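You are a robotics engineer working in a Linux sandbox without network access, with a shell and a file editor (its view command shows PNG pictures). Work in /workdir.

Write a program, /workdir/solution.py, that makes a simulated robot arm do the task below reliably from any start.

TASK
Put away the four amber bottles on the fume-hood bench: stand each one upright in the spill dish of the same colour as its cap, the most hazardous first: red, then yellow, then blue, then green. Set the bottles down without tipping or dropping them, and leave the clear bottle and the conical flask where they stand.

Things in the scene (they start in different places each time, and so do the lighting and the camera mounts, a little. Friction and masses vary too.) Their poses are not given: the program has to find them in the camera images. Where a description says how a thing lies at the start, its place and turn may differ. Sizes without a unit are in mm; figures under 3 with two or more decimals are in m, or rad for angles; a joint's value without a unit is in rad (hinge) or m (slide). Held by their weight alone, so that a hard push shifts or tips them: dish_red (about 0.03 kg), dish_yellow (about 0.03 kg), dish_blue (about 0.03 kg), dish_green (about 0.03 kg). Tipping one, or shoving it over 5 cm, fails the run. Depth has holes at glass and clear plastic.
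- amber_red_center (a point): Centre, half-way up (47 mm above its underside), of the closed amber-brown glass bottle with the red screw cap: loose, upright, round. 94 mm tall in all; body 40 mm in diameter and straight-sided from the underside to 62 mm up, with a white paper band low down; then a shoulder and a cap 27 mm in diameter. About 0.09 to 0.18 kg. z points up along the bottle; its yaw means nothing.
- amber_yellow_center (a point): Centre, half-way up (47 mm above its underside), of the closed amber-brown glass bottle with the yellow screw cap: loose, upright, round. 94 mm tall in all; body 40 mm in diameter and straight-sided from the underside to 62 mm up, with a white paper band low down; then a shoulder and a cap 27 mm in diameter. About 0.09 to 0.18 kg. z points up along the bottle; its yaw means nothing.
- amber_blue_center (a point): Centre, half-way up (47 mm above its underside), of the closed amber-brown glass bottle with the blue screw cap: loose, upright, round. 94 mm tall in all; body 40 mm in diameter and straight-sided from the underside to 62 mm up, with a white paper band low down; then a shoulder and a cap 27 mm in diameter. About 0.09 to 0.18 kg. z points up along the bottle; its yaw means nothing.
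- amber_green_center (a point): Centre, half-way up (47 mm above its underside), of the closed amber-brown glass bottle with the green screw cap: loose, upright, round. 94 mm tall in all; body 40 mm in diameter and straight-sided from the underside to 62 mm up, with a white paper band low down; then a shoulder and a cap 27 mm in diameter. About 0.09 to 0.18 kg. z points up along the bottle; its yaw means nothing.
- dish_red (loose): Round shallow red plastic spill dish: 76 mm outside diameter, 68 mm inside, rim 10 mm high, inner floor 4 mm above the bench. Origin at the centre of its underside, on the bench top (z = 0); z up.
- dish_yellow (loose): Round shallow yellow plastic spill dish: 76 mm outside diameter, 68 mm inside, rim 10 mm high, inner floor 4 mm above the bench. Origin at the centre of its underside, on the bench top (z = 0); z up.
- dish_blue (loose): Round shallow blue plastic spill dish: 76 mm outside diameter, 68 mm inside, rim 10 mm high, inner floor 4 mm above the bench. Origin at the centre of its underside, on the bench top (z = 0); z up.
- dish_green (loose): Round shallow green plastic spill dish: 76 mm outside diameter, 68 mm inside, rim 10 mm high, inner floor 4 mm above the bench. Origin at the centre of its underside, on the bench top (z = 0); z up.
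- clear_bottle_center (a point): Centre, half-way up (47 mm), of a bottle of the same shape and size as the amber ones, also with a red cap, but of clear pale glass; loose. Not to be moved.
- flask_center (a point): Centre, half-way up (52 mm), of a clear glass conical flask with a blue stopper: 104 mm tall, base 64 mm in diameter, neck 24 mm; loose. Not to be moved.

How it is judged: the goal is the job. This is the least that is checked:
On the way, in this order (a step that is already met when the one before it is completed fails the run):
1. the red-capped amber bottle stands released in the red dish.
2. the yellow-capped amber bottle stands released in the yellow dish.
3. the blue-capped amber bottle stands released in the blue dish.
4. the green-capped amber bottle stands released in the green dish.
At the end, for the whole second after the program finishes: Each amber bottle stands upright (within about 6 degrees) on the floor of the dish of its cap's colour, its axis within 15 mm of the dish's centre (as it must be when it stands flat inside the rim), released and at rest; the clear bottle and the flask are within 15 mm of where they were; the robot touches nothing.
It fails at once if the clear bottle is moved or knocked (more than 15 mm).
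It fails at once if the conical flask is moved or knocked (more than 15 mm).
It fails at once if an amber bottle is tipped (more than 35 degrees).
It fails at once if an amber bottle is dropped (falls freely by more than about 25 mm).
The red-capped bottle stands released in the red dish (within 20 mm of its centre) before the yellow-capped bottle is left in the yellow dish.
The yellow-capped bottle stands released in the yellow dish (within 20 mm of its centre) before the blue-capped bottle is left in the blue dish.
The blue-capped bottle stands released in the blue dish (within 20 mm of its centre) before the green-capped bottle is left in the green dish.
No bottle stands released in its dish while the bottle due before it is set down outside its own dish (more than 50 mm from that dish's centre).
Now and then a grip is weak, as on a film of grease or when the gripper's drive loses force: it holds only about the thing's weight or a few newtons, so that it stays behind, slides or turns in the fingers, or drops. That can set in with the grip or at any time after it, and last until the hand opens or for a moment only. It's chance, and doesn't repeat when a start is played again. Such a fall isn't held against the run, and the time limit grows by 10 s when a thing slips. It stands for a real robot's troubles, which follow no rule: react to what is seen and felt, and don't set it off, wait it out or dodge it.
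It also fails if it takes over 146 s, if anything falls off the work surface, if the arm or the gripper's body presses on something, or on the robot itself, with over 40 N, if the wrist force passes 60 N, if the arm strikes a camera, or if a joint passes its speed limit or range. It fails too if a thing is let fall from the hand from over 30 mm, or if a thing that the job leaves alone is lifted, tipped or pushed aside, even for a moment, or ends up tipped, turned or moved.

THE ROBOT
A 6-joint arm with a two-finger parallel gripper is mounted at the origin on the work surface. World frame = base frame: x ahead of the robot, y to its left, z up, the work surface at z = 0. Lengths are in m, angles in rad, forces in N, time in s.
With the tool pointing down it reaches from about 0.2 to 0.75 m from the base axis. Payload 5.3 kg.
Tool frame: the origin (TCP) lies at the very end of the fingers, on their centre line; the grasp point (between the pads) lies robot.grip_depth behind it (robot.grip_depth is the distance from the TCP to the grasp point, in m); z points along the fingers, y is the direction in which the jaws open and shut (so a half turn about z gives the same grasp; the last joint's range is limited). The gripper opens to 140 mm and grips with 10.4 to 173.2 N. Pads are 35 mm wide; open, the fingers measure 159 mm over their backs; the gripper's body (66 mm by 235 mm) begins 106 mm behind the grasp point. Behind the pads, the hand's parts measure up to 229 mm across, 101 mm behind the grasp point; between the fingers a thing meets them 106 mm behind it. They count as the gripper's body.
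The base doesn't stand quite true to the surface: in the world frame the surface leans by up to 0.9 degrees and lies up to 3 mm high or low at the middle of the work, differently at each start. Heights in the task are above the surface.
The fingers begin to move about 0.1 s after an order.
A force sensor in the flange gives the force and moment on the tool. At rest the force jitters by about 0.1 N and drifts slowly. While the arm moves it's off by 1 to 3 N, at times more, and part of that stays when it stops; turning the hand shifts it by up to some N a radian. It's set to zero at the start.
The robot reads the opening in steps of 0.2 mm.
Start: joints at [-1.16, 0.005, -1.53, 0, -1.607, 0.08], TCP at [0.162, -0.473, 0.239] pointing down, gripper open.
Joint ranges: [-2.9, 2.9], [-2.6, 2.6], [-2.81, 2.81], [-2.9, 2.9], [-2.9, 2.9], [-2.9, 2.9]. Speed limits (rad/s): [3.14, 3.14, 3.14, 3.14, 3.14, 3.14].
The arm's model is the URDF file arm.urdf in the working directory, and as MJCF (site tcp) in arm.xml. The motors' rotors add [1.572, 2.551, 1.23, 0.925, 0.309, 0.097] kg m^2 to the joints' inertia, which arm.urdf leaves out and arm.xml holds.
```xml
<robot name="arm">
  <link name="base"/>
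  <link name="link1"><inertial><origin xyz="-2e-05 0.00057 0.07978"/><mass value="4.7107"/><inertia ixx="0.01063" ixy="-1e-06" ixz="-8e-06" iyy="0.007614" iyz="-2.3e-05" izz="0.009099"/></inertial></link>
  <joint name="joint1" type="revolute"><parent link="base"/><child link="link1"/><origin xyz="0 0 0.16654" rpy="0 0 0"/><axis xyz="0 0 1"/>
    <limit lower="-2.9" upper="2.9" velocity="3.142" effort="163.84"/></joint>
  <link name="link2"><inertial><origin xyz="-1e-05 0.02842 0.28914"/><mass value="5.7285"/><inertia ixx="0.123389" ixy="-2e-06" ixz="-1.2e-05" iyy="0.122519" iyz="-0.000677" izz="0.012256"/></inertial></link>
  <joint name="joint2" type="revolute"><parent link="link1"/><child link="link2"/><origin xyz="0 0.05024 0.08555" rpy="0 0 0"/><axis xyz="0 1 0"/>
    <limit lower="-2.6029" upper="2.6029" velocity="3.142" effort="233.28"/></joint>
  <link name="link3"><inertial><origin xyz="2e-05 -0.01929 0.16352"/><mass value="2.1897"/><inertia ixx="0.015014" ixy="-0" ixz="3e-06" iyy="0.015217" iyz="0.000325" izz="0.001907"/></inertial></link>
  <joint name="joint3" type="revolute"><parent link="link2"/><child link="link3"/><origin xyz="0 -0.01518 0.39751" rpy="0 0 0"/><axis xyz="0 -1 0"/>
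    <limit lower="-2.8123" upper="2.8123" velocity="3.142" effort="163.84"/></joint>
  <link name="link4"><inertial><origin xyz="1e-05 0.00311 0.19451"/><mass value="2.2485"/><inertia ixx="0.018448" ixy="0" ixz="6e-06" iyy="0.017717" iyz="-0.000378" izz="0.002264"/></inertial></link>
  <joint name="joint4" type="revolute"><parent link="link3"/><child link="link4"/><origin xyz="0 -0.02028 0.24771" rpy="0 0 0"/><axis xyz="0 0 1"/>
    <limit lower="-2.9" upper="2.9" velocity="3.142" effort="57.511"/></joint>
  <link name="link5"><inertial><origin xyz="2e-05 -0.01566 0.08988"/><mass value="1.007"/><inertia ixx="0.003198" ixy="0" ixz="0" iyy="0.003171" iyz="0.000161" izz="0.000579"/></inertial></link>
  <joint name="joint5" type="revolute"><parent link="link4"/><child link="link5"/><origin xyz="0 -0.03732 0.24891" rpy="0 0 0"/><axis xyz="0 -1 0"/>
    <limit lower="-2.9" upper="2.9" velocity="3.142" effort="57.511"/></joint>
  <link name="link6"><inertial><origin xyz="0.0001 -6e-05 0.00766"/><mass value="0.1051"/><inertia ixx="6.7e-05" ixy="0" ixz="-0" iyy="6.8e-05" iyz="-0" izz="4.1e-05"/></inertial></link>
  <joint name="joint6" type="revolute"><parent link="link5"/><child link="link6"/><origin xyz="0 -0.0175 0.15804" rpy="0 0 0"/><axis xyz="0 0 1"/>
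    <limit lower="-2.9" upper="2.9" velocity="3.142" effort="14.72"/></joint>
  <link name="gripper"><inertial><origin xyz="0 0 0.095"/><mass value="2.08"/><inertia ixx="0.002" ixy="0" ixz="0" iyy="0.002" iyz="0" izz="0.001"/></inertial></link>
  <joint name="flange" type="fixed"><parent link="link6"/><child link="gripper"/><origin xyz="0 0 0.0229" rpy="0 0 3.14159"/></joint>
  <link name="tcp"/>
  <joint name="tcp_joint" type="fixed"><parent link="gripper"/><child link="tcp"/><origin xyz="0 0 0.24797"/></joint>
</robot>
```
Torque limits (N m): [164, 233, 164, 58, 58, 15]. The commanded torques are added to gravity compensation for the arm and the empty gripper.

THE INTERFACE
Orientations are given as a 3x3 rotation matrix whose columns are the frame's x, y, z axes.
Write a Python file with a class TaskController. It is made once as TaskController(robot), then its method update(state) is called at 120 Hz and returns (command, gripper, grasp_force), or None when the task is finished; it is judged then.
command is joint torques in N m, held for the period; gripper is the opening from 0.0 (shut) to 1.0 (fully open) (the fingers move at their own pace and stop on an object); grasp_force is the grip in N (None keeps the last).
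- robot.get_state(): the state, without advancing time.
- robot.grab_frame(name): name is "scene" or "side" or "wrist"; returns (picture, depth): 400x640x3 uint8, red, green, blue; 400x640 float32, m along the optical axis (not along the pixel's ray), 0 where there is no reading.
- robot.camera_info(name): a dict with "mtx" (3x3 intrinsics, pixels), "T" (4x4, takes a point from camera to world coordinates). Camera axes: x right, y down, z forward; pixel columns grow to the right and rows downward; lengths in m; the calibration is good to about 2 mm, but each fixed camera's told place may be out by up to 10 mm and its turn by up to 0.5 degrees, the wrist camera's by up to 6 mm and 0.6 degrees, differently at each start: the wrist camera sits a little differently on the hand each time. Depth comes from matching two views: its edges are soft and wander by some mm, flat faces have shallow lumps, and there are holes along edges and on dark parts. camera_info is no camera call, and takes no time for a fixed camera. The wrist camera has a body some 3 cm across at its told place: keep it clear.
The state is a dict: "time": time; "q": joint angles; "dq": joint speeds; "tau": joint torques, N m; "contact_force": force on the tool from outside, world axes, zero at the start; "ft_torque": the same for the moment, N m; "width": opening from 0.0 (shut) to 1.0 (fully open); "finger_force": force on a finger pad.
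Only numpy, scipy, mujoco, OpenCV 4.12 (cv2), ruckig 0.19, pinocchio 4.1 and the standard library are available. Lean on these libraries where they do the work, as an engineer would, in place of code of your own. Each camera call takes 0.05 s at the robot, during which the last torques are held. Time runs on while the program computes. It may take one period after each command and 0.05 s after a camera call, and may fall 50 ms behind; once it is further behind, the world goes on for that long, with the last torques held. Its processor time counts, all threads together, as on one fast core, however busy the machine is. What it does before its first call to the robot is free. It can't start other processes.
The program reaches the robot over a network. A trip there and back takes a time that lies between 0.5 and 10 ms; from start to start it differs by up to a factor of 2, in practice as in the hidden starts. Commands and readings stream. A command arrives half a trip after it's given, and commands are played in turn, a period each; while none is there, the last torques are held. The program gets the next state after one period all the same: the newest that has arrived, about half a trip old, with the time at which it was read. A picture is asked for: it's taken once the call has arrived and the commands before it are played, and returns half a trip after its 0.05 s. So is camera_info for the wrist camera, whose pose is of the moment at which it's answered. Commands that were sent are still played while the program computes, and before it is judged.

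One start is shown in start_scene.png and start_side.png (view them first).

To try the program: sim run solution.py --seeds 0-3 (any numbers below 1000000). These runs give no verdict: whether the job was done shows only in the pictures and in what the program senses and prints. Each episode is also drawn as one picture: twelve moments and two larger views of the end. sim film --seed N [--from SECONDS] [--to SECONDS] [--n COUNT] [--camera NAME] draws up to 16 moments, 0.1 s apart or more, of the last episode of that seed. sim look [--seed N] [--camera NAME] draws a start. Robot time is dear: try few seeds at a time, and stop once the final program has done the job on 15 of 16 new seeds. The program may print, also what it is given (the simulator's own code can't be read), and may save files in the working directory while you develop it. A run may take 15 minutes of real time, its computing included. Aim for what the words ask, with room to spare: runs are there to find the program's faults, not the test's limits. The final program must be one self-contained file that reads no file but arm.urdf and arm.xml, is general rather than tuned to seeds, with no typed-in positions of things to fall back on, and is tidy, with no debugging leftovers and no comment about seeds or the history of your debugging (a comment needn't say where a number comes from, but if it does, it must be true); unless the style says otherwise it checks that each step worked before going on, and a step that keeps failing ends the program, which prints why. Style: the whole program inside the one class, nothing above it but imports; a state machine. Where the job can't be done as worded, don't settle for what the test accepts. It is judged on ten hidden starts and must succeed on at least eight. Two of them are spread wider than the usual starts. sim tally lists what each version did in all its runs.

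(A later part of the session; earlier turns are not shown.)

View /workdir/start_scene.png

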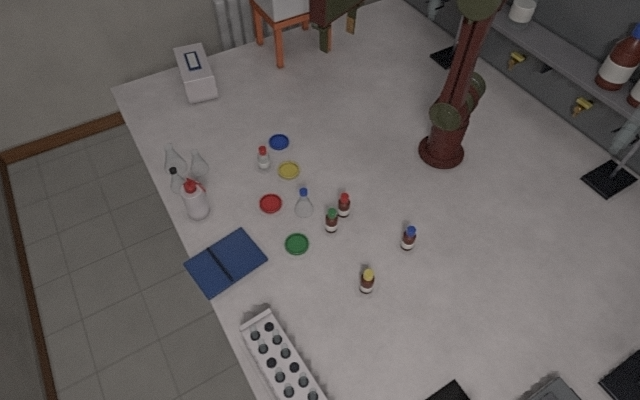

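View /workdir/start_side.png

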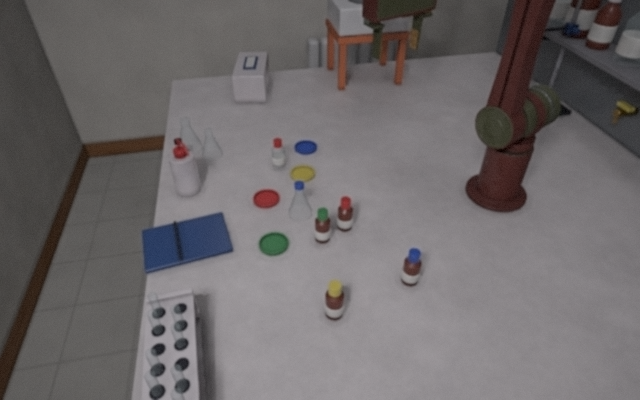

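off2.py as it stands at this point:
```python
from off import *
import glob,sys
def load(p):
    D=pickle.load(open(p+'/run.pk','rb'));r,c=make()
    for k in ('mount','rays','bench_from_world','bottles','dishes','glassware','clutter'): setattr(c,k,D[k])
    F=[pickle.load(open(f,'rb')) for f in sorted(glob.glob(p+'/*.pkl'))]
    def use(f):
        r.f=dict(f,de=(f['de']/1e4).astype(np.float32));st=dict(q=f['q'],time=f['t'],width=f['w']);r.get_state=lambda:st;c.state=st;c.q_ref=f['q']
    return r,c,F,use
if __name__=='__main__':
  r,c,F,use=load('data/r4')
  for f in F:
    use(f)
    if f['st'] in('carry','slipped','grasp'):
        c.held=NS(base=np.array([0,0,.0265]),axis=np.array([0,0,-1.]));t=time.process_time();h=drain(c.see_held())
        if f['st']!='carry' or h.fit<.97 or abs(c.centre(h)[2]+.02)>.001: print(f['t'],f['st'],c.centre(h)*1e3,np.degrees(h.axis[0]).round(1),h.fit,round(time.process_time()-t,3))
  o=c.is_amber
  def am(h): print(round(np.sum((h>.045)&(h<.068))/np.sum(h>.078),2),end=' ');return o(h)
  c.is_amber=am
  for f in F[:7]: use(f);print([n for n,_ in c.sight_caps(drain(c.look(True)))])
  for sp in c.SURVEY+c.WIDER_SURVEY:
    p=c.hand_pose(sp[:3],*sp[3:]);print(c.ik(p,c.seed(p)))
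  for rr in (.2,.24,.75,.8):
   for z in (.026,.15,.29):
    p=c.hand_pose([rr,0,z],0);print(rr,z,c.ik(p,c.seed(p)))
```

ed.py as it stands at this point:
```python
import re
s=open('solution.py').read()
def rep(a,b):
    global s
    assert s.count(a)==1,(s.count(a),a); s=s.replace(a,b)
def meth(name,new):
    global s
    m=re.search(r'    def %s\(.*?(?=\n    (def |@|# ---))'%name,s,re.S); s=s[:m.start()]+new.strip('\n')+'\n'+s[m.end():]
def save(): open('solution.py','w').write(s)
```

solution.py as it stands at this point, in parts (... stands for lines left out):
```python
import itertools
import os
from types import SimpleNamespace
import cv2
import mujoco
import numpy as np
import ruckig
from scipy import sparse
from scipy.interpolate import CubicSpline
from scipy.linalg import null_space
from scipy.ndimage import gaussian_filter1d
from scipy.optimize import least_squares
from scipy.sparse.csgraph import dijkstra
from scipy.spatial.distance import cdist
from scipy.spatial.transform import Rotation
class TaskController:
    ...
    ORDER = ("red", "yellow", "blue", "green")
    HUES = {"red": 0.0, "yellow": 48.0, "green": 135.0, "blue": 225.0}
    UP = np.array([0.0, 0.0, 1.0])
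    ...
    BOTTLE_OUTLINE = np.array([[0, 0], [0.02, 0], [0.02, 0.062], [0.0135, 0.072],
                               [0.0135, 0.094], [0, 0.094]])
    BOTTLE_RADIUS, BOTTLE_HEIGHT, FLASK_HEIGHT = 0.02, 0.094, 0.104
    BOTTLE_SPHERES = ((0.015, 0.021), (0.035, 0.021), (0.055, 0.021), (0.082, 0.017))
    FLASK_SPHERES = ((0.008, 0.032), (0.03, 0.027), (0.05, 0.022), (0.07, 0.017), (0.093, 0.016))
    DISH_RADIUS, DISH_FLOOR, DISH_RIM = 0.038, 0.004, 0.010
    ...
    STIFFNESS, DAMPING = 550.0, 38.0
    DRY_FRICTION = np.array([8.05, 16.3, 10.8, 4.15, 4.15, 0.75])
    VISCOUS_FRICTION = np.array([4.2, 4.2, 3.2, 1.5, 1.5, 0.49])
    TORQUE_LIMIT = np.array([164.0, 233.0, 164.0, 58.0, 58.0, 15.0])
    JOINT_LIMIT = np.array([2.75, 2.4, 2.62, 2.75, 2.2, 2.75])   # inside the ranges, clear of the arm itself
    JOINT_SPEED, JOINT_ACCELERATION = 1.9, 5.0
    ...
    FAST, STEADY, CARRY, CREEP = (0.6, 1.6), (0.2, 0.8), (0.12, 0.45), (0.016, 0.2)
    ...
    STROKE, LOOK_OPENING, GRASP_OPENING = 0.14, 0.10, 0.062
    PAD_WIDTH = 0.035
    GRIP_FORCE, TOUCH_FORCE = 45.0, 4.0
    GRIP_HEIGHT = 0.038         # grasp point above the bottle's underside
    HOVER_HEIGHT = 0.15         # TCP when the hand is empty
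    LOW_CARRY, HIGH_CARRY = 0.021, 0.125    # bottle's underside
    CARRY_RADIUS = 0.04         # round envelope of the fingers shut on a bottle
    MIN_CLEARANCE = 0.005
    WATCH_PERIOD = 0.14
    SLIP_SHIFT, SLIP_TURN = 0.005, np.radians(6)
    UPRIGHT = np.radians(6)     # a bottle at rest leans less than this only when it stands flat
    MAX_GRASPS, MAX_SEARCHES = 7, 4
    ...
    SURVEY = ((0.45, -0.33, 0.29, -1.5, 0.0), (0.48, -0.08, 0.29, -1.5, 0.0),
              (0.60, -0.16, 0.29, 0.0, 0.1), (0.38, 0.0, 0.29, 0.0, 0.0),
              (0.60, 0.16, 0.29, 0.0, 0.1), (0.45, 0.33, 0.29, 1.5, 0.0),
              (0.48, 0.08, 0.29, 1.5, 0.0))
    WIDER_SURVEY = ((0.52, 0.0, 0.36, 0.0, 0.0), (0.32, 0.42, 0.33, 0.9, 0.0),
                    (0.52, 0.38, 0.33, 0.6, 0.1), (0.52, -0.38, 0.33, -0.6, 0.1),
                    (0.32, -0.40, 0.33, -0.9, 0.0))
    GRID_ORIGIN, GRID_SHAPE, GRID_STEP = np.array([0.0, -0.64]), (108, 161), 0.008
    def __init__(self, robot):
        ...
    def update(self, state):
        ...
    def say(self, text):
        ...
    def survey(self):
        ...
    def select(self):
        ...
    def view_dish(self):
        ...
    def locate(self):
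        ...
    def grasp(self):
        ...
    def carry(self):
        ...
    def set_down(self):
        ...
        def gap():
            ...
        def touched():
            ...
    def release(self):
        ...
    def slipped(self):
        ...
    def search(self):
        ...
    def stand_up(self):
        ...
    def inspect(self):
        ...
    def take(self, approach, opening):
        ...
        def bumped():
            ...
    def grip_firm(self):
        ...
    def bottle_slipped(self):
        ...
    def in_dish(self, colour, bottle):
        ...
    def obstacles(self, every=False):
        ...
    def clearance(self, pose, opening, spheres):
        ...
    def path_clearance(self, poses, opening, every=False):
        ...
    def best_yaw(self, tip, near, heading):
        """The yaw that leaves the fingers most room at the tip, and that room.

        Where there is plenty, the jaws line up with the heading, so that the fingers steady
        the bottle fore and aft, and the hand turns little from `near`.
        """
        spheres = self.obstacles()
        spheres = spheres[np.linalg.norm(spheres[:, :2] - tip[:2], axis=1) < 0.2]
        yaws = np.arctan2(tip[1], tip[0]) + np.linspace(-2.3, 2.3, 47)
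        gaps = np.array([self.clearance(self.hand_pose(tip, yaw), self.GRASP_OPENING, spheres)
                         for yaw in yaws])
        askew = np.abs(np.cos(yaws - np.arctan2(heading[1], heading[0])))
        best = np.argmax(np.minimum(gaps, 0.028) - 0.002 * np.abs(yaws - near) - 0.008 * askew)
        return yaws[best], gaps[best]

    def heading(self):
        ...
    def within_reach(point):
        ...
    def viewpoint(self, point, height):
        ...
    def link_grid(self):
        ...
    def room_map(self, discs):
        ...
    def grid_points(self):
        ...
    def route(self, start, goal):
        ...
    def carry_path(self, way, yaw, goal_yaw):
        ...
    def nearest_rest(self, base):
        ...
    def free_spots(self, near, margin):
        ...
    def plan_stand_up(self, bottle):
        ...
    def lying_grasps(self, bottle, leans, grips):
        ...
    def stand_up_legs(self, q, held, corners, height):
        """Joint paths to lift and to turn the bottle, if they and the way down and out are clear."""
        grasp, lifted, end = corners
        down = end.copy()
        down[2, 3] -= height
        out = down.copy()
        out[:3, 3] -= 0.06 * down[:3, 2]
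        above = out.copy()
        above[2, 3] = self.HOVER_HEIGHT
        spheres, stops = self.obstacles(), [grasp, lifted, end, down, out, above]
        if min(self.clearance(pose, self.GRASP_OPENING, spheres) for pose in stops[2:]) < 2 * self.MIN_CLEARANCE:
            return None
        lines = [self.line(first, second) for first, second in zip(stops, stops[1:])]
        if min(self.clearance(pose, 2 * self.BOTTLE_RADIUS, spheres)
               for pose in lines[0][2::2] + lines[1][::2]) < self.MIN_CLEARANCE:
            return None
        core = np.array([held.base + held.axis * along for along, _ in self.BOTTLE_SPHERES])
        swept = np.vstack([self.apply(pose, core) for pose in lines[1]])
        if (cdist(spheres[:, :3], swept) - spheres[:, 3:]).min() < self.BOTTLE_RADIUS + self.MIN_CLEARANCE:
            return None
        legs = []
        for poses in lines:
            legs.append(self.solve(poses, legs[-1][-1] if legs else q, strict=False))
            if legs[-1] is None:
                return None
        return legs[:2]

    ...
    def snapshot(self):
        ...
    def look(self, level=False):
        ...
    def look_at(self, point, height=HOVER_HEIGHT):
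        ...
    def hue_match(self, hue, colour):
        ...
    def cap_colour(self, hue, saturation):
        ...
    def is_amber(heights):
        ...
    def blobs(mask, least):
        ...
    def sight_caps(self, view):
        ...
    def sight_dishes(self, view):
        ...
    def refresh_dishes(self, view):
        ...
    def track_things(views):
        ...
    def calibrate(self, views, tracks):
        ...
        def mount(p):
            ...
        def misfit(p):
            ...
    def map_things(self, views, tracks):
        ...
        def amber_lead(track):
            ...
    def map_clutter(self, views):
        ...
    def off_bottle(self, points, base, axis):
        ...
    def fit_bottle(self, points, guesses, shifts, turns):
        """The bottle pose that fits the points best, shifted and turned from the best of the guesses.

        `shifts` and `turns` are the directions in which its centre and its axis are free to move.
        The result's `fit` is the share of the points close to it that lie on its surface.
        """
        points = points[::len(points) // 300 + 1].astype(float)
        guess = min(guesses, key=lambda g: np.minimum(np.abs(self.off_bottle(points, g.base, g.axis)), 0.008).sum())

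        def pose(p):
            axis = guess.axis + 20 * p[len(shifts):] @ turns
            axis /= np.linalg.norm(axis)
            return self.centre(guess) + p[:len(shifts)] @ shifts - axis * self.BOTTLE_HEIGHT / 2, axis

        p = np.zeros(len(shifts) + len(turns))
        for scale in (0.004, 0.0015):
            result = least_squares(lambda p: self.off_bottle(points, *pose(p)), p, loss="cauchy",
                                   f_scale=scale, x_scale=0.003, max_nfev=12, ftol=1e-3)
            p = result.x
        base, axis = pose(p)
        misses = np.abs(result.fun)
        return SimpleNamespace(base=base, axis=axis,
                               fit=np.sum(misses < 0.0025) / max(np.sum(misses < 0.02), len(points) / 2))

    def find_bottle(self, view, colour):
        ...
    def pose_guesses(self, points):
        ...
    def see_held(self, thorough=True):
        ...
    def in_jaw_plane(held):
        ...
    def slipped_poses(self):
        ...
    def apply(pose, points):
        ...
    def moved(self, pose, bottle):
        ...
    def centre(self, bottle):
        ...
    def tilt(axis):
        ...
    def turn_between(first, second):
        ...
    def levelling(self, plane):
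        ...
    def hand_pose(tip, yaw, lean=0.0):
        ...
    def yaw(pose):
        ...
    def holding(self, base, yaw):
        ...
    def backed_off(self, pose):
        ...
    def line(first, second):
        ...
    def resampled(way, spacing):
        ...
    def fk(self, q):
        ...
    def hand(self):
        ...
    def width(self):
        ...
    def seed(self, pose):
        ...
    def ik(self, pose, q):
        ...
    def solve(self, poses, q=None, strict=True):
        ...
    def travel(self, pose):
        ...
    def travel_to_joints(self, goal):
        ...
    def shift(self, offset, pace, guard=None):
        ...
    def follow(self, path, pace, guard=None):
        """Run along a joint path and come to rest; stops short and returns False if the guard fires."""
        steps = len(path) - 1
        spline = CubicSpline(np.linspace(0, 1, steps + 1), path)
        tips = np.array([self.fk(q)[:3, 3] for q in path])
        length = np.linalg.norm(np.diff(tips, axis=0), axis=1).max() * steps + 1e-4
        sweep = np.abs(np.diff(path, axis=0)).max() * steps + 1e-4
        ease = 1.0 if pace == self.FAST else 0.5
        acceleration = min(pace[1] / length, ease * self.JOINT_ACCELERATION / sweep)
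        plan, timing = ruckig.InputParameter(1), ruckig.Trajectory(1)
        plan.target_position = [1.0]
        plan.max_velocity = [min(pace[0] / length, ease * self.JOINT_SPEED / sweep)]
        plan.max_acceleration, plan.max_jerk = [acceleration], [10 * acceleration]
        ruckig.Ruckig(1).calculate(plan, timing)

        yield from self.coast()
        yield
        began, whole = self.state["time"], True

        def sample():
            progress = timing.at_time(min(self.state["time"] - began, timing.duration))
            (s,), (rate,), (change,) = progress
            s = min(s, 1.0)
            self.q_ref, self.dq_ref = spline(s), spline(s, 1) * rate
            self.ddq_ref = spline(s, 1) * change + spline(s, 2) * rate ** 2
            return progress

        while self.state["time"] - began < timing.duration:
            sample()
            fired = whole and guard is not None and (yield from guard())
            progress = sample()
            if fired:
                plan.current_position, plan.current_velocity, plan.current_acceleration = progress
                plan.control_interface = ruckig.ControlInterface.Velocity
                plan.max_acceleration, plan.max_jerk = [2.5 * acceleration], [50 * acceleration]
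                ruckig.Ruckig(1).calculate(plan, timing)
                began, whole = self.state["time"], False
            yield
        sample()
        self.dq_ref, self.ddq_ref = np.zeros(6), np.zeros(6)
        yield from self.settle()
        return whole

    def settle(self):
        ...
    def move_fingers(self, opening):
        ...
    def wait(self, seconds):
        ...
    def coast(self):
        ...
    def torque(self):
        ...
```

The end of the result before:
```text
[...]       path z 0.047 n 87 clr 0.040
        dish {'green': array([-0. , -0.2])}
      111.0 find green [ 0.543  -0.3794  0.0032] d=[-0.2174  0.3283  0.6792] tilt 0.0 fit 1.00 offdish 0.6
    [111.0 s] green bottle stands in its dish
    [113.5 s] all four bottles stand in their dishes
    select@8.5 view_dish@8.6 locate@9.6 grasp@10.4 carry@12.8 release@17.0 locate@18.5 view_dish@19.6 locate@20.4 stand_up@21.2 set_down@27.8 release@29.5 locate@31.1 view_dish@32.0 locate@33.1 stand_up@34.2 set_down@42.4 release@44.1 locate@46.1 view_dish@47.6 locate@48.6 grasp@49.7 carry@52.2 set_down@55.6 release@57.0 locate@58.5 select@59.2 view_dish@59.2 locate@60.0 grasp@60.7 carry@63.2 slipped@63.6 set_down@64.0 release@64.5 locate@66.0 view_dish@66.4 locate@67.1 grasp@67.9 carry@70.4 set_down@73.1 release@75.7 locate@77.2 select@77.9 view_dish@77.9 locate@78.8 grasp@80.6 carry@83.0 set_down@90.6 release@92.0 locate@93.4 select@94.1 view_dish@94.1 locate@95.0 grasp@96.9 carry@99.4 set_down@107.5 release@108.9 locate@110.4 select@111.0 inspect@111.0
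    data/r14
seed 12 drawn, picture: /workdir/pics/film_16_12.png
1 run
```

```bash
cd /workdir; python -m pyflakes solution.py 2>/dev/null; awk 'length>112{print FILENAME": "FNR": "length}' solution.py; sed -n 1,400p solution.py
```

```text
solution.py: 569: 113
solution.py: 816: 116
import itertools
import os
from types import SimpleNamespace

import cv2
import mujoco
import numpy as np
import ruckig
from scipy import sparse
from scipy.interpolate import CubicSpline
from scipy.linalg import null_space
from scipy.ndimage import gaussian_filter1d
from scipy.optimize import least_squares
from scipy.sparse.csgraph import dijkstra
from scipy.spatial.distance import cdist
from scipy.spatial.transform import Rotation


class TaskController:
    """Stands each amber bottle in the dish of its cap's colour, most hazardous first.

    A state machine: each state is a generator that yields once per control period
    and returns the name of the next state.

        survey -> select -> view_dish -> locate -> grasp -> carry -> set_down -> release -> locate
        locate -> select, when the bottle stands in its dish
        select -> inspect -> finished, when no bottle is left
        carry -> slipped -> set_down, when the bottle moves in the fingers
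        locate -> search -> locate, when the bottle is not where it was
        locate -> stand_up -> set_down, when it lies on its side

    Poses are 4x4 matrices in the bench frame: the world frame levelled to the bench top.
    A bottle's pose is the centre of its underside (base) and its unit axis.
    """

    ORDER = ("red", "yellow", "blue", "green")
    HUES = {"red": 0.0, "yellow": 48.0, "green": 135.0, "blue": 225.0}
    UP = np.array([0.0, 0.0, 1.0])

    # Things. Outlines are (radius, height); spheres that stand in for them are (height, radius).
    BOTTLE_OUTLINE = np.array([[0, 0], [0.02, 0], [0.02, 0.062], [0.0135, 0.072],
                               [0.0135, 0.094], [0, 0.094]])
    BOTTLE_RADIUS, BOTTLE_HEIGHT, FLASK_HEIGHT = 0.02, 0.094, 0.104
    BOTTLE_SPHERES = ((0.015, 0.021), (0.035, 0.021), (0.055, 0.021), (0.082, 0.017))
    FLASK_SPHERES = ((0.008, 0.032), (0.03, 0.027), (0.05, 0.022), (0.07, 0.017), (0.093, 0.016))
    DISH_RADIUS, DISH_FLOOR, DISH_RIM = 0.038, 0.004, 0.010

    # Arm.
    STIFFNESS, DAMPING = 550.0, 38.0
    DRY_FRICTION = np.array([8.05, 16.3, 10.8, 4.15, 4.15, 0.75])
    VISCOUS_FRICTION = np.array([4.2, 4.2, 3.2, 1.5, 1.5, 0.49])
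    TORQUE_LIMIT = np.array([164.0, 233.0, 164.0, 58.0, 58.0, 15.0])
    JOINT_LIMIT = np.array([2.75, 2.4, 2.62, 2.75, 2.2, 2.75])   # inside the ranges, clear of the arm itself
    JOINT_SPEED, JOINT_ACCELERATION = 1.9, 5.0
    # Paces: speed and acceleration of the TCP.
    FAST, STEADY, CARRY, CREEP = (0.6, 1.6), (0.2, 0.8), (0.12, 0.45), (0.016, 0.2)

    # Hand.
    STROKE, LOOK_OPENING, GRASP_OPENING = 0.14, 0.10, 0.062
    PAD_WIDTH = 0.035
    GRIP_FORCE, TOUCH_FORCE = 45.0, 4.0
    GRIP_HEIGHT = 0.038         # grasp point above the bottle's underside
    HOVER_HEIGHT = 0.15         # TCP when the hand is empty
    LOW_CARRY, HIGH_CARRY = 0.021, 0.125    # bottle's underside
    CARRY_RADIUS = 0.04         # round envelope of the fingers shut on a bottle
    MIN_CLEARANCE = 0.005
    WATCH_PERIOD = 0.14
    SLIP_SHIFT, SLIP_TURN = 0.005, np.radians(6)
    UPRIGHT = np.radians(6)     # a bottle at rest leans less than this only when it stands flat
    MAX_GRASPS, MAX_SEARCHES = 7, 4

    # Survey poses of the hand: x, y, z, yaw, outward lean.
    SURVEY = ((0.45, -0.33, 0.29, -1.5, 0.0), (0.48, -0.08, 0.29, -1.5, 0.0),
              (0.60, -0.16, 0.29, 0.0, 0.1), (0.38, 0.0, 0.29, 0.0, 0.0),
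              (0.60, 0.16, 0.29, 0.0, 0.1), (0.45, 0.33, 0.29, 1.5, 0.0),
              (0.48, 0.08, 0.29, 1.5, 0.0))
    WIDER_SURVEY = ((0.52, 0.0, 0.36, 0.0, 0.0), (0.32, 0.42, 0.33, 0.9, 0.0),
                    (0.52, 0.38, 0.33, 0.6, 0.1), (0.52, -0.38, 0.33, -0.6, 0.1),
                    (0.32, -0.40, 0.33, -0.9, 0.0))
    GRID_ORIGIN, GRID_SHAPE, GRID_STEP = np.array([0.0, -0.64]), (108, 161), 0.008

    def __init__(self, robot):
        cv2.setNumThreads(1)
        beside = os.path.join(os.path.dirname(globals().get("__file__", "")), "arm.xml")
        self.model = mujoco.MjModel.from_xml_path(beside if os.path.exists(beside) else "arm.xml")
        self.model.opt.gravity[:] = 0
        self.data = mujoco.MjData(self.model)
        self.grid_links = self.link_grid()
        self.bench_from_world = np.eye(4)

        self.robot = robot
        self.state = robot.get_state()
        self.q_ref = np.array(self.state["q"], float)
        self.dq_ref, self.ddq_ref = np.zeros(6), np.zeros(6)
        self.opening = self.STROKE
        self.coasting = False

        self.mount = self.rays = None   # wrist camera: pose on the hand, ray of each pixel
        self.bottles, self.dishes, self.glassware = {}, {}, []
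        self.clutter = np.zeros((0, 4))
        self.pending = list(self.ORDER)
        self.unconfirmed = list(self.ORDER)
        self.colour = None              # the bottle in work
        self.dish_viewed = False        # its dish has been looked at since it was last gripped
        self.grasps = self.searches = 0
        self.held = self.held_seen = None   # its pose in the tool frame: planned, and as first seen
        self.floor = 0.0                # height at which it is expected to touch down
        self.watched_at = 0.0

        self.states = {state.__name__: state for state in (
            self.survey, self.select, self.view_dish, self.locate, self.grasp, self.carry,
            self.set_down, self.release, self.slipped, self.search, self.stand_up, self.inspect)}
        self.activity = self.survey()

    def update(self, state):
        self.state = state
        self.coasting = False
        while True:
            try:
                next(self.activity)
                return self.torque(), self.opening / self.STROKE, self.GRIP_FORCE
            except StopIteration as end:
                if end.value == "finished":
                    return None
                self.activity = self.states[end.value]()
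            except RuntimeError as reason:
                self.say(f"giving up: {reason}")
                return None

    def say(self, text):
        print(f"[{self.state['time']:5.1f} s] {text}")

    # ------------------------------------------------------------------ states

    def survey(self):
        """Look over the bench from several sides, calibrate the camera and map the things."""
        self.opening = 0.0
        yield from self.coast()
        info = self.robot.camera_info("wrist")
        self.mount = np.linalg.inv(self.fk(self.state["q"])) @ info["T"]
        rows, cols = np.mgrid[:400, :640]
        pixels = np.dstack([cols, rows, np.ones_like(rows)]).astype(np.float32)
        self.rays = cv2.transform(pixels, np.linalg.inv(info["mtx"]))

        views, missing = [], {(kind, c) for kind in ("bottle", "dish") for c in self.ORDER}
        missing |= {("clear", "red"), ("flask", "blue")}
        for spot in self.SURVEY + self.WIDER_SURVEY:
            if len(views) >= len(self.SURVEY) and not missing:
                break
            yield from self.travel(self.hand_pose(spot[:3], *spot[3:]))
            view = yield from self.look(level=True)
            view.sightings = self.sight_caps(view) + self.sight_dishes(view)
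            missing -= {name for name, _ in view.sightings}
            views.append(view)
        if missing:
            raise RuntimeError(f"not found on the bench: {sorted(missing)}")
        tracks = self.track_things(views)
        self.calibrate(views, tracks)
        self.map_things(views, tracks)
        self.map_clutter(views)
        return "select"

    def select(self):
        yield
        if not self.pending:
            return "inspect"
        self.colour, self.grasps, self.searches = self.pending[0], 0, 0
        return "view_dish"

    def view_dish(self):
        """Check from close above where the dish stands now."""
        self.refresh_dishes((yield from self.look_at(self.dishes[self.colour])))
        self.dish_viewed = True
        return "locate"

    def locate(self):
        """Look at the bottle from close above and decide what it still needs."""
        view = yield from self.look_at(self.centre(self.bottles[self.colour]))
        self.dish_viewed |= self.colour in self.refresh_dishes(view)
        bottle = self.find_bottle(view, self.colour)
        if bottle is None:
            return "search"
        self.bottles[self.colour] = bottle
        if self.in_dish(self.colour, bottle):
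            self.say(f"{self.colour} bottle stands in its dish")
            self.pending.pop(0)
            return "select"
        if not self.dish_viewed:
            return "view_dish"
        self.grasps += 1
        if self.grasps > self.MAX_GRASPS:
            raise RuntimeError(f"{self.colour} bottle not in its dish after {self.MAX_GRASPS} tries")
        return "grasp" if self.tilt(bottle.axis) < np.radians(35) else "stand_up"

    def grasp(self):
        """Take the standing bottle by its body from above."""
        bottle = self.bottles[self.colour]
        tip = bottle.base + bottle.axis * (self.GRIP_HEIGHT - self.robot.grip_depth)
        yaw, clearance = self.best_yaw(tip, self.yaw(self.hand()), self.heading())
        if clearance < 0:
            raise RuntimeError(f"no room for the fingers beside the {self.colour} bottle")
        pose = self.hand_pose(tip, yaw)
        pose[:3, :3] = self.turn_between(self.UP, bottle.axis) @ pose[:3, :3]
        way_in = self.line(self.backed_off(pose), pose)
        gripped = yield from self.take(self.solve(way_in, self.seed(way_in[0])), self.GRASP_OPENING)
        return "carry" if gripped else "release"

    def carry(self):
        """Lift the bottle and bring it over its dish, watching it on the way."""
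        way = self.route(self.bottles[self.colour].base[:2], self.dishes[self.colour])
        yaw = self.yaw(self.hand())
        tip = np.r_[way[-1], self.DISH_FLOOR + self.held.base[2]]
        goal_yaw, clearance = self.best_yaw(tip, yaw, way[-1] - way[-7:][0])
        if clearance < 0:
            raise RuntimeError(f"no room for the fingers at the {self.colour} dish")
        poses = self.carry_path(way, yaw, goal_yaw)
        for leg in (self.line(self.hand(), poses[0]), poses):
            if not (yield from self.follow(self.solve(leg), self.CARRY, self.bottle_slipped)):
                return "slipped"
        self.floor = self.DISH_FLOOR
        return "set_down"

    def set_down(self):
        """Lower the bottle until it is felt to touch, or is just past where it should."""
        def gap():
            return self.moved(self.hand(), self.held).base[2] - self.floor

        def touched():
            yield from ()
            forces.append(self.state["contact_force"][2])
            return forces[-1] - np.median(forces[-40:]) > self.TOUCH_FORCE

        if gap() > 0.025:
            yield from self.shift([0, 0, 0.015 - gap()], self.CARRY)
        hanging = self.state["contact_force"][2]
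        for _ in range(4):
            forces = []
            yield from self.shift([0, 0, -max(gap(), 0) - 0.003], self.CREEP, touched)
            if gap() < 0.002 or self.state["contact_force"][2] - hanging > self.TOUCH_FORCE:
                self.bottles[self.colour] = self.moved(self.hand(), self.held)
                return "release"
        raise RuntimeError(f"the {self.colour} bottle will not go down")

    def release(self):
        """Open the fingers gently, as far as there is room, and draw the hand back."""
        pose = self.hand()
        room = self.path_clearance([pose], 2 * self.BOTTLE_RADIUS) - 0.002
        opening = min(2 * (self.BOTTLE_RADIUS + max(room, 0.004)), self.GRASP_OPENING)
        yield from self.move_fingers(opening)
        if self.width() < opening - 0.004:
            raise RuntimeError("the fingers do not open")
        self.held = None
        if self.tilt(-pose[:3, 2]) > np.radians(10):
            yield from self.shift(-0.06 * pose[:3, 2], self.STEADY)
        yield from self.shift([0, 0, max(self.HOVER_HEIGHT - self.hand()[2, 3], 0.01)], self.STEADY)
        return "locate"

    def slipped(self):
        """The grip has weakened or the bottle has moved: stand it down close by, to grip it afresh."""
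        self.say(f"the grip on the {self.colour} bottle is slipping")
        self.held = (yield from self.see_held()) or self.held
        self.bottles[self.colour] = self.moved(self.hand(), self.held)
        if self.width() < self.BOTTLE_RADIUS:
            return "release"
        base, axis = self.bottles[self.colour].base, self.bottles[self.colour].axis
        if self.tilt(axis) > np.radians(55):    # nearer lying than standing: lay it down as it is
            self.floor = self.BOTTLE_RADIUS * np.sin(self.tilt(axis)) + self.BOTTLE_HEIGHT * max(-axis[2], 0)
            return "set_down"
        spot, self.floor = self.nearest_rest(base)
        pose = self.holding(np.r_[spot, max(base[2], self.floor + 0.002)], self.yaw(self.hand()))
        poses = self.line(self.hand(), pose)
        path = self.solve(poses, strict=False)
        if path is not None and self.path_clearance(poses, self.width()) > 0:
            yield from self.follow(path, self.CARRY)
        return "set_down"

    def search(self):
        """Look for a lost bottle from higher up: over its last place, then over the bench."""
        self.searches += 1
        if self.searches <= self.MAX_SEARCHES:
            self.say(f"searching for the {self.colour} bottle")
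            self.opening = 0.0
            x, y = self.within_reach(self.centre(self.bottles[self.colour]))
            for spot in ((x, y, 0.29, np.arctan2(y, x), 0.0),) + self.SURVEY + self.WIDER_SURVEY:
                yield from self.travel(self.hand_pose(spot[:3], *spot[3:]))
                bottle = self.find_bottle((yield from self.look()), self.colour)
                if bottle is not None:
                    self.bottles[self.colour] = bottle
                    return "locate"
        raise RuntimeError(f"the {self.colour} bottle is lost")

    def stand_up(self):
        """Take a lying bottle with the hand leaning over its cap, and turn it upright."""
        self.say(f"{self.colour} bottle lies on its side")
        for _ in range(10):
            before = self.centre(self.bottles[self.colour])
            yield from self.wait(0.3)
            bottle = self.find_bottle((yield from self.look_at(before)), self.colour)
            if bottle is None:
                return "search"
            self.bottles[self.colour] = bottle
            if np.linalg.norm(self.centre(bottle) - before) < 0.003:
                break
        else:
            raise RuntimeError(f"the {self.colour} bottle keeps rolling")
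        plan = self.plan_stand_up(bottle)
        if plan is None:
            raise RuntimeError(f"no room to stand the {self.colour} bottle up")
        if not (yield from self.take(plan.approach, plan.opening)):
            return "release"
        for leg in plan.legs:
            if not (yield from self.follow(leg, self.CARRY, self.bottle_slipped)):
                return "slipped"
        self.floor = plan.floor
        return "set_down"

    def inspect(self):
        """Draw back and look once more at each bottle; one that is amiss is taken in hand again."""
        while self.unconfirmed:
            due = self.unconfirmed[0]
            view = yield from self.look_at(self.dishes[due], 0.24)
            for colour in list(self.unconfirmed):
                bottle = self.find_bottle(view, colour)
                if bottle is not None and self.in_dish(colour, bottle):
                    self.unconfirmed.remove(colour)
            if due in self.unconfirmed:
                self.unconfirmed.remove(due)
                self.pending = [due]
                return "select"
        self.say("all four bottles stand in their dishes")
        return "finished"

    # ------------------------------------------------------------------ handling

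    def take(self, approach, opening):
        """Come in along the joint path and grip; tells whether the bottle is soundly held."""
        self.opening, self.dish_viewed = opening, False
        yield from self.travel_to_joints(approach[0])
        yield from self.move_fingers(opening)
        rest = np.array(self.state["contact_force"])

        def bumped():
            yield from ()
            return np.linalg.norm(self.state["contact_force"] - rest) > 12.0

        if not (yield from self.follow(approach, self.STEADY, bumped)):
            self.say("the fingers met something on the way down")
            return False
        yield from self.move_fingers(2 * self.BOTTLE_RADIUS - 0.006)
        self.opening = 0.0
        yield from self.wait(0.25)
        self.held = self.moved(np.linalg.inv(self.hand()), self.bottles[self.colour])
        self.held.base[1] = self.held.axis[1] = 0.0     # the jaws centre it
        self.held_seen = yield from self.see_held()
        if self.held_seen is None or not self.grip_firm():
            self.say(f"no sound grip on the {self.colour} bottle")
            return False
        self.watched_at = self.state["time"]
        return True

    def grip_firm(self):
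        return (abs(self.width() - 2 * self.BOTTLE_RADIUS) < 0.004
                and self.state["finger_force"] > self.GRIP_FORCE / 2)

    def bottle_slipped(self):
        """Tells whether the grip is felt to fail, or the bottle is seen to move in the fingers."""
        if not self.grip_firm():
            return True
        if self.state["time"] - self.watched_at < self.WATCH_PERIOD:
            return False
        self.watched_at = self.state["time"]
        held = yield from self.see_held(thorough=False)
        return (held is None
                or np.linalg.norm(self.centre(held) - self.centre(self.held_seen)) > self.SLIP_SHIFT
                or held.axis @ self.held_seen.axis < np.cos(self.SLIP_TURN))

    def in_dish(self, colour, bottle):
        return (self.tilt(bottle.axis) < self.UPRIGHT
                and abs(bottle.base[2] - self.DISH_FLOOR) < 0.003
                and np.linalg.norm(bottle.base[:2] - self.dishes[colour]) < 0.012)

    # ------------------------------------------------------------------ planning

    def obstacles(self, every=False):
        """The things as spheres (x, y, z, radius), less the bottle in work unless `every`."""
        spheres = [np.r_[b.base + b.axis * height, radius]
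                   for colour, b in self.bottles.items() if every or colour != self.colour
                   for height, radius in self.BOTTLE_SPHERES]
        spheres += [np.r_[xy, height, radius]
                    for xy, shape in self.glassware for height, radius in shape]
        return np.vstack([np.reshape(spheres, (-1, 4)), self.clutter])

    def clearance(self, pose, opening, spheres):
        """Least distance from the fingers, hand, camera and wrist to the spheres and the bench."""
        centres = np.array([[0, 0, -0.056], [0, 0, -0.175], self.mount[:3, 3], [0, 0, -0.37]])
        halves = np.array([[0.019, opening / 2 + 0.014, 0.056], [0.035, 0.118, 0.073],
                           [0.022, 0.022, 0.022], [0.06, 0.06, 0.12]])
        lowest = pose[2, 3] + centres @ pose[2, :3] - halves @ np.abs(pose[2, :3])
        gap = min(lowest[0] + 0.02, lowest[1:].min())
        local = (spheres[:, :3] - pose[:3, 3]) @ pose[:3, :3]
```

```bash
cd /workdir; cat > off5.py <<'E'
from off2 import *
import cv2
for p in ('r5','r14'):
    r,c,F,use=load('data/'+p)
    G=np.mgrid[.2:1.05:.01,-.6:.6:.01,.02:.26:.01].reshape(3,-1).T;hole=np.zeros(len(G));free=np.zeros(len(G))
    fx=1/(c.rays[0,1,0]-c.rays[0,0,0]);o=-c.rays[0,0,:2]*fx
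    for f in F:
        if f['st'] not in('survey','locate','view_dish','inspect'): continue
        use(f);d=r.f['de'];P=c.apply(np.linalg.inv(c.fk(f['q'])@c.mount),G);uv=np.round(P[:,:2]/P[:,2:]*fx+o).astype(int)
        ok=(P[:,2]>.05)&(uv[:,0]>=0)&(uv[:,0]<640)&(uv[:,1]>=0)&(uv[:,1]<270);z=d[uv[ok,1],uv[ok,0]]
        hole[ok]+=z==0;free[ok]+=z>P[ok,2]+.01
    Q=G[(hole>=3)&(free==0)]
    for z in (.05,.10,.12,.14,.16,.18):
        q=Q[(abs(Q[:,2]-z)<.004)&(Q[:,0]>.72)];print(p,z,len(q),q[np.argsort(q[:,0])[:4],:2].tolist() and q[np.argsort(q[:,0])[:4],:2].ravel())
    C=c.clutter;C=C[(C[:,2]>.11)&(C[:,0]>.5)];print(C[np.argsort(C[:,0])[:4]])
E
python off5.py
```

```text
r5 0.05 2 [ 0.86 -0.32  0.87 -0.32]
r5 0.1 0 []
r5 0.12 0 []
r5 0.14 0 []
r5 0.16 0 []
r5 0.18 0 []
[[ 0.82  -0.22   0.12   0.014]
 [ 0.82  -0.2    0.12   0.014]
 [ 0.82  -0.18   0.12   0.014]
 [ 0.84  -0.24   0.12   0.014]]
r14 0.05 54 [ 0.77 -0.36  0.77 -0.35  0.78 -0.38  0.78 -0.37]
r14 0.1 10 [ 0.78 -0.36  0.78 -0.35  0.78 -0.34  0.78 -0.33]
r14 0.12 5 [ 0.82 -0.34  0.83 -0.35  0.83 -0.22  0.84 -0.25]
r14 0.14 7 [ 0.83 -0.31  0.83 -0.3   0.83 -0.29  0.84 -0.3 ]
r14 0.16 8 [ 0.81 -0.29  0.82 -0.3   0.82 -0.29  0.82 -0.28]
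r14 0.18 7 [ 0.76 -0.33  0.79 -0.27  0.8  -0.28  0.8  -0.26]
[[ 0.82  -0.22   0.12   0.014]
 [ 0.82  -0.2    0.12   0.014]
 [ 0.82  -0.18   0.12   0.014]
 [ 0.84  -0.24   0.12   0.014]]
```

```bash
cd /workdir; cat > e6.py <<'E'
from ed import *
rep('''        the bottle fore and aft, and the hand turns little from `near`.
''','''        the bottle fore and aft, and the hand turns little from `near`. Its ends keep
        in from the far fringe of the bench, where clear glass may stand unmapped.
''')
rep('''        yaws = np.arctan2(tip[1], tip[0]) + np.linspace(-2.3, 2.3, 47)
''','''        turns = np.linspace(-2.3, 2.3, 47)
        yaws = np.arctan2(tip[1], tip[0]) + turns
''')
rep('''        best = np.argmax(np.minimum(gaps, 0.028) - 0.002 * np.abs(yaws - near) - 0.008 * askew)
''','''        overhang = np.maximum(np.hypot(*tip[:2]) + self.HAND_LENGTH / 2 * np.abs(np.sin(turns)) - 0.81, 0)
        best = np.argmax(np.minimum(gaps, 0.028) - 0.002 * np.abs(yaws - near) - 0.008 * askew
                         - 0.3 * overhang)
''')
rep("    PAD_WIDTH = 0.035\n","    PAD_WIDTH, HAND_LENGTH = 0.035, 0.235\n")
rep("[0.035, 0.118, 0.073]","[0.035, self.HAND_LENGTH / 2, 0.073]")
rep("self.DISH_FLOOR) < 0.003\n","self.DISH_FLOOR) < 0.005\n")
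rep("when the bottle moves in the fingers","when the grip weakens or the bottle moves in it")
rep('''"""Run along a joint path and come to rest; stops short and returns False if the guard fires."""''','''"""Run along a joint path and come to rest; stops short and returns False if the guard fires.

        A guard is a generator function, so that it may spend a period on taking a picture.
        """''')
rep('''        if min(self.clearance(pose, self.GRASP_OPENING, spheres) for pose in stops[2:]) < 2 * self.MIN_CLEARANCE:
''','''        room = min(self.clearance(pose, self.GRASP_OPENING, spheres) for pose in stops[2:])
        if room < 2 * self.MIN_CLEARANCE:
''')
rep('''        guess = min(guesses, key=lambda g: np.minimum(np.abs(self.off_bottle(points, g.base, g.axis)), 0.008).sum())
''','''        guess = min(guesses,
                    key=lambda g: np.minimum(np.abs(self.off_bottle(points, g.base, g.axis)), 0.008).sum())
''')
save()
E
python e6.py; rm -rf data/p?.pkl; time sim run solution.py --seeds 100-105
```

```text
seed 100: ran (75.61 s, 0.44 s of it while the program computed)
  peaks (forces smoothed over 0.04 s; joint_speed as a share of its limit): {'wrist_N': 9.98, 'joint_speed': 0.61}
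  printed:
    [ 20.9 s] red bottle stands in its dish
    [ 31.6 s] yellow bottle stands in its dish
    [ 37.5 s] no sound grip on the blue bottle
    [ 55.5 s] blue bottle stands in its dish
    [ 72.2 s] green bottle stands in its dish
    [ 74.3 s] all four bottles stand in their dishes
seed 101: ran (64.53 s, 0.58 s of it while the program computed)
  peaks (forces smoothed over 0.04 s; joint_speed as a share of its limit): {'wrist_N': 8.76, 'joint_speed': 0.61}
  printed:
    [ 19.8 s] red bottle stands in its dish
    [ 33.2 s] yellow bottle stands in its dish
    [ 46.7 s] blue bottle stands in its dish
    [ 58.7 s] green bottle stands in its dish
    [ 63.2 s] all four bottles stand in their dishes
seed 102: ran (62.13 s, 0.12 s of it while the program computed)
  peaks (forces smoothed over 0.04 s; joint_speed as a share of its limit): {'wrist_N': 7.38, 'joint_speed': 0.61}
  printed:
    [ 18.8 s] red bottle stands in its dish
    [ 30.1 s] yellow bottle stands in its dish
    [ 41.3 s] blue bottle stands in its dish
    [ 45.5 s] no sound grip on the green bottle
    [ 58.2 s] green bottle stands in its dish
    [ 60.8 s] all four bottles stand in their dishes
seed 103: ran (67.43 s, 0.35 s of it while the program computed)
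  peaks (forces smoothed over 0.04 s; joint_speed as a share of its limit): {'wrist_N': 9.35, 'joint_speed': 0.61}
  printed:
    [ 23.3 s] red bottle stands in its dish
    [ 40.5 s] yellow bottle stands in its dish
    [ 51.1 s] blue bottle stands in its dish
    [ 61.6 s] green bottle stands in its dish
    [ 66.1 s] all four bottles stand in their dishes
seed 104: ran (70.03 s, 0.26 s of it while the program computed)
  peaks (forces smoothed over 0.04 s; joint_speed as a share of its limit): {'wrist_N': 9.11, 'joint_speed': 0.61}
  printed:
    [ 23.4 s] red bottle stands in its dish
    [ 35.5 s] yellow bottle stands in its dish
    [ 41.1 s] the grip on the blue bottle is slipping
    [ 55.2 s] blue bottle stands in its dish
    [ 65.9 s] green bottle stands in its dish
    [ 68.7 s] all four bottles stand in their dishes
seed 105: ran (60.35 s, 0.32 s of it while the program computed)
  peaks (forces smoothed over 0.04 s; joint_speed as a share of its limit): {'wrist_N': 8.58, 'joint_speed': 0.61}
  printed:
    [ 19.9 s] red bottle stands in its dish
    [ 31.3 s] yellow bottle stands in its dish
    [ 42.2 s] blue bottle stands in its dish
    [ 57.6 s] green bottle stands in its dish
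    [ 59.0 s] all four bottles stand in their dishes
seed 100 drawn, picture: /workdir/pics/film_22_100.png
seed 101 drawn, picture: /workdir/pics/film_22_101.png
seed 102 drawn, picture: /workdir/pics/film_22_102.png
seed 103 drawn, picture: /workdir/pics/film_22_103.png
seed 104 drawn, picture: /workdir/pics/film_22_104.png
seed 105 drawn, picture: /workdir/pics/film_22_105.png
6 run

real	3m23.126s
user	0m0.026s
sys	0m0.013s
```

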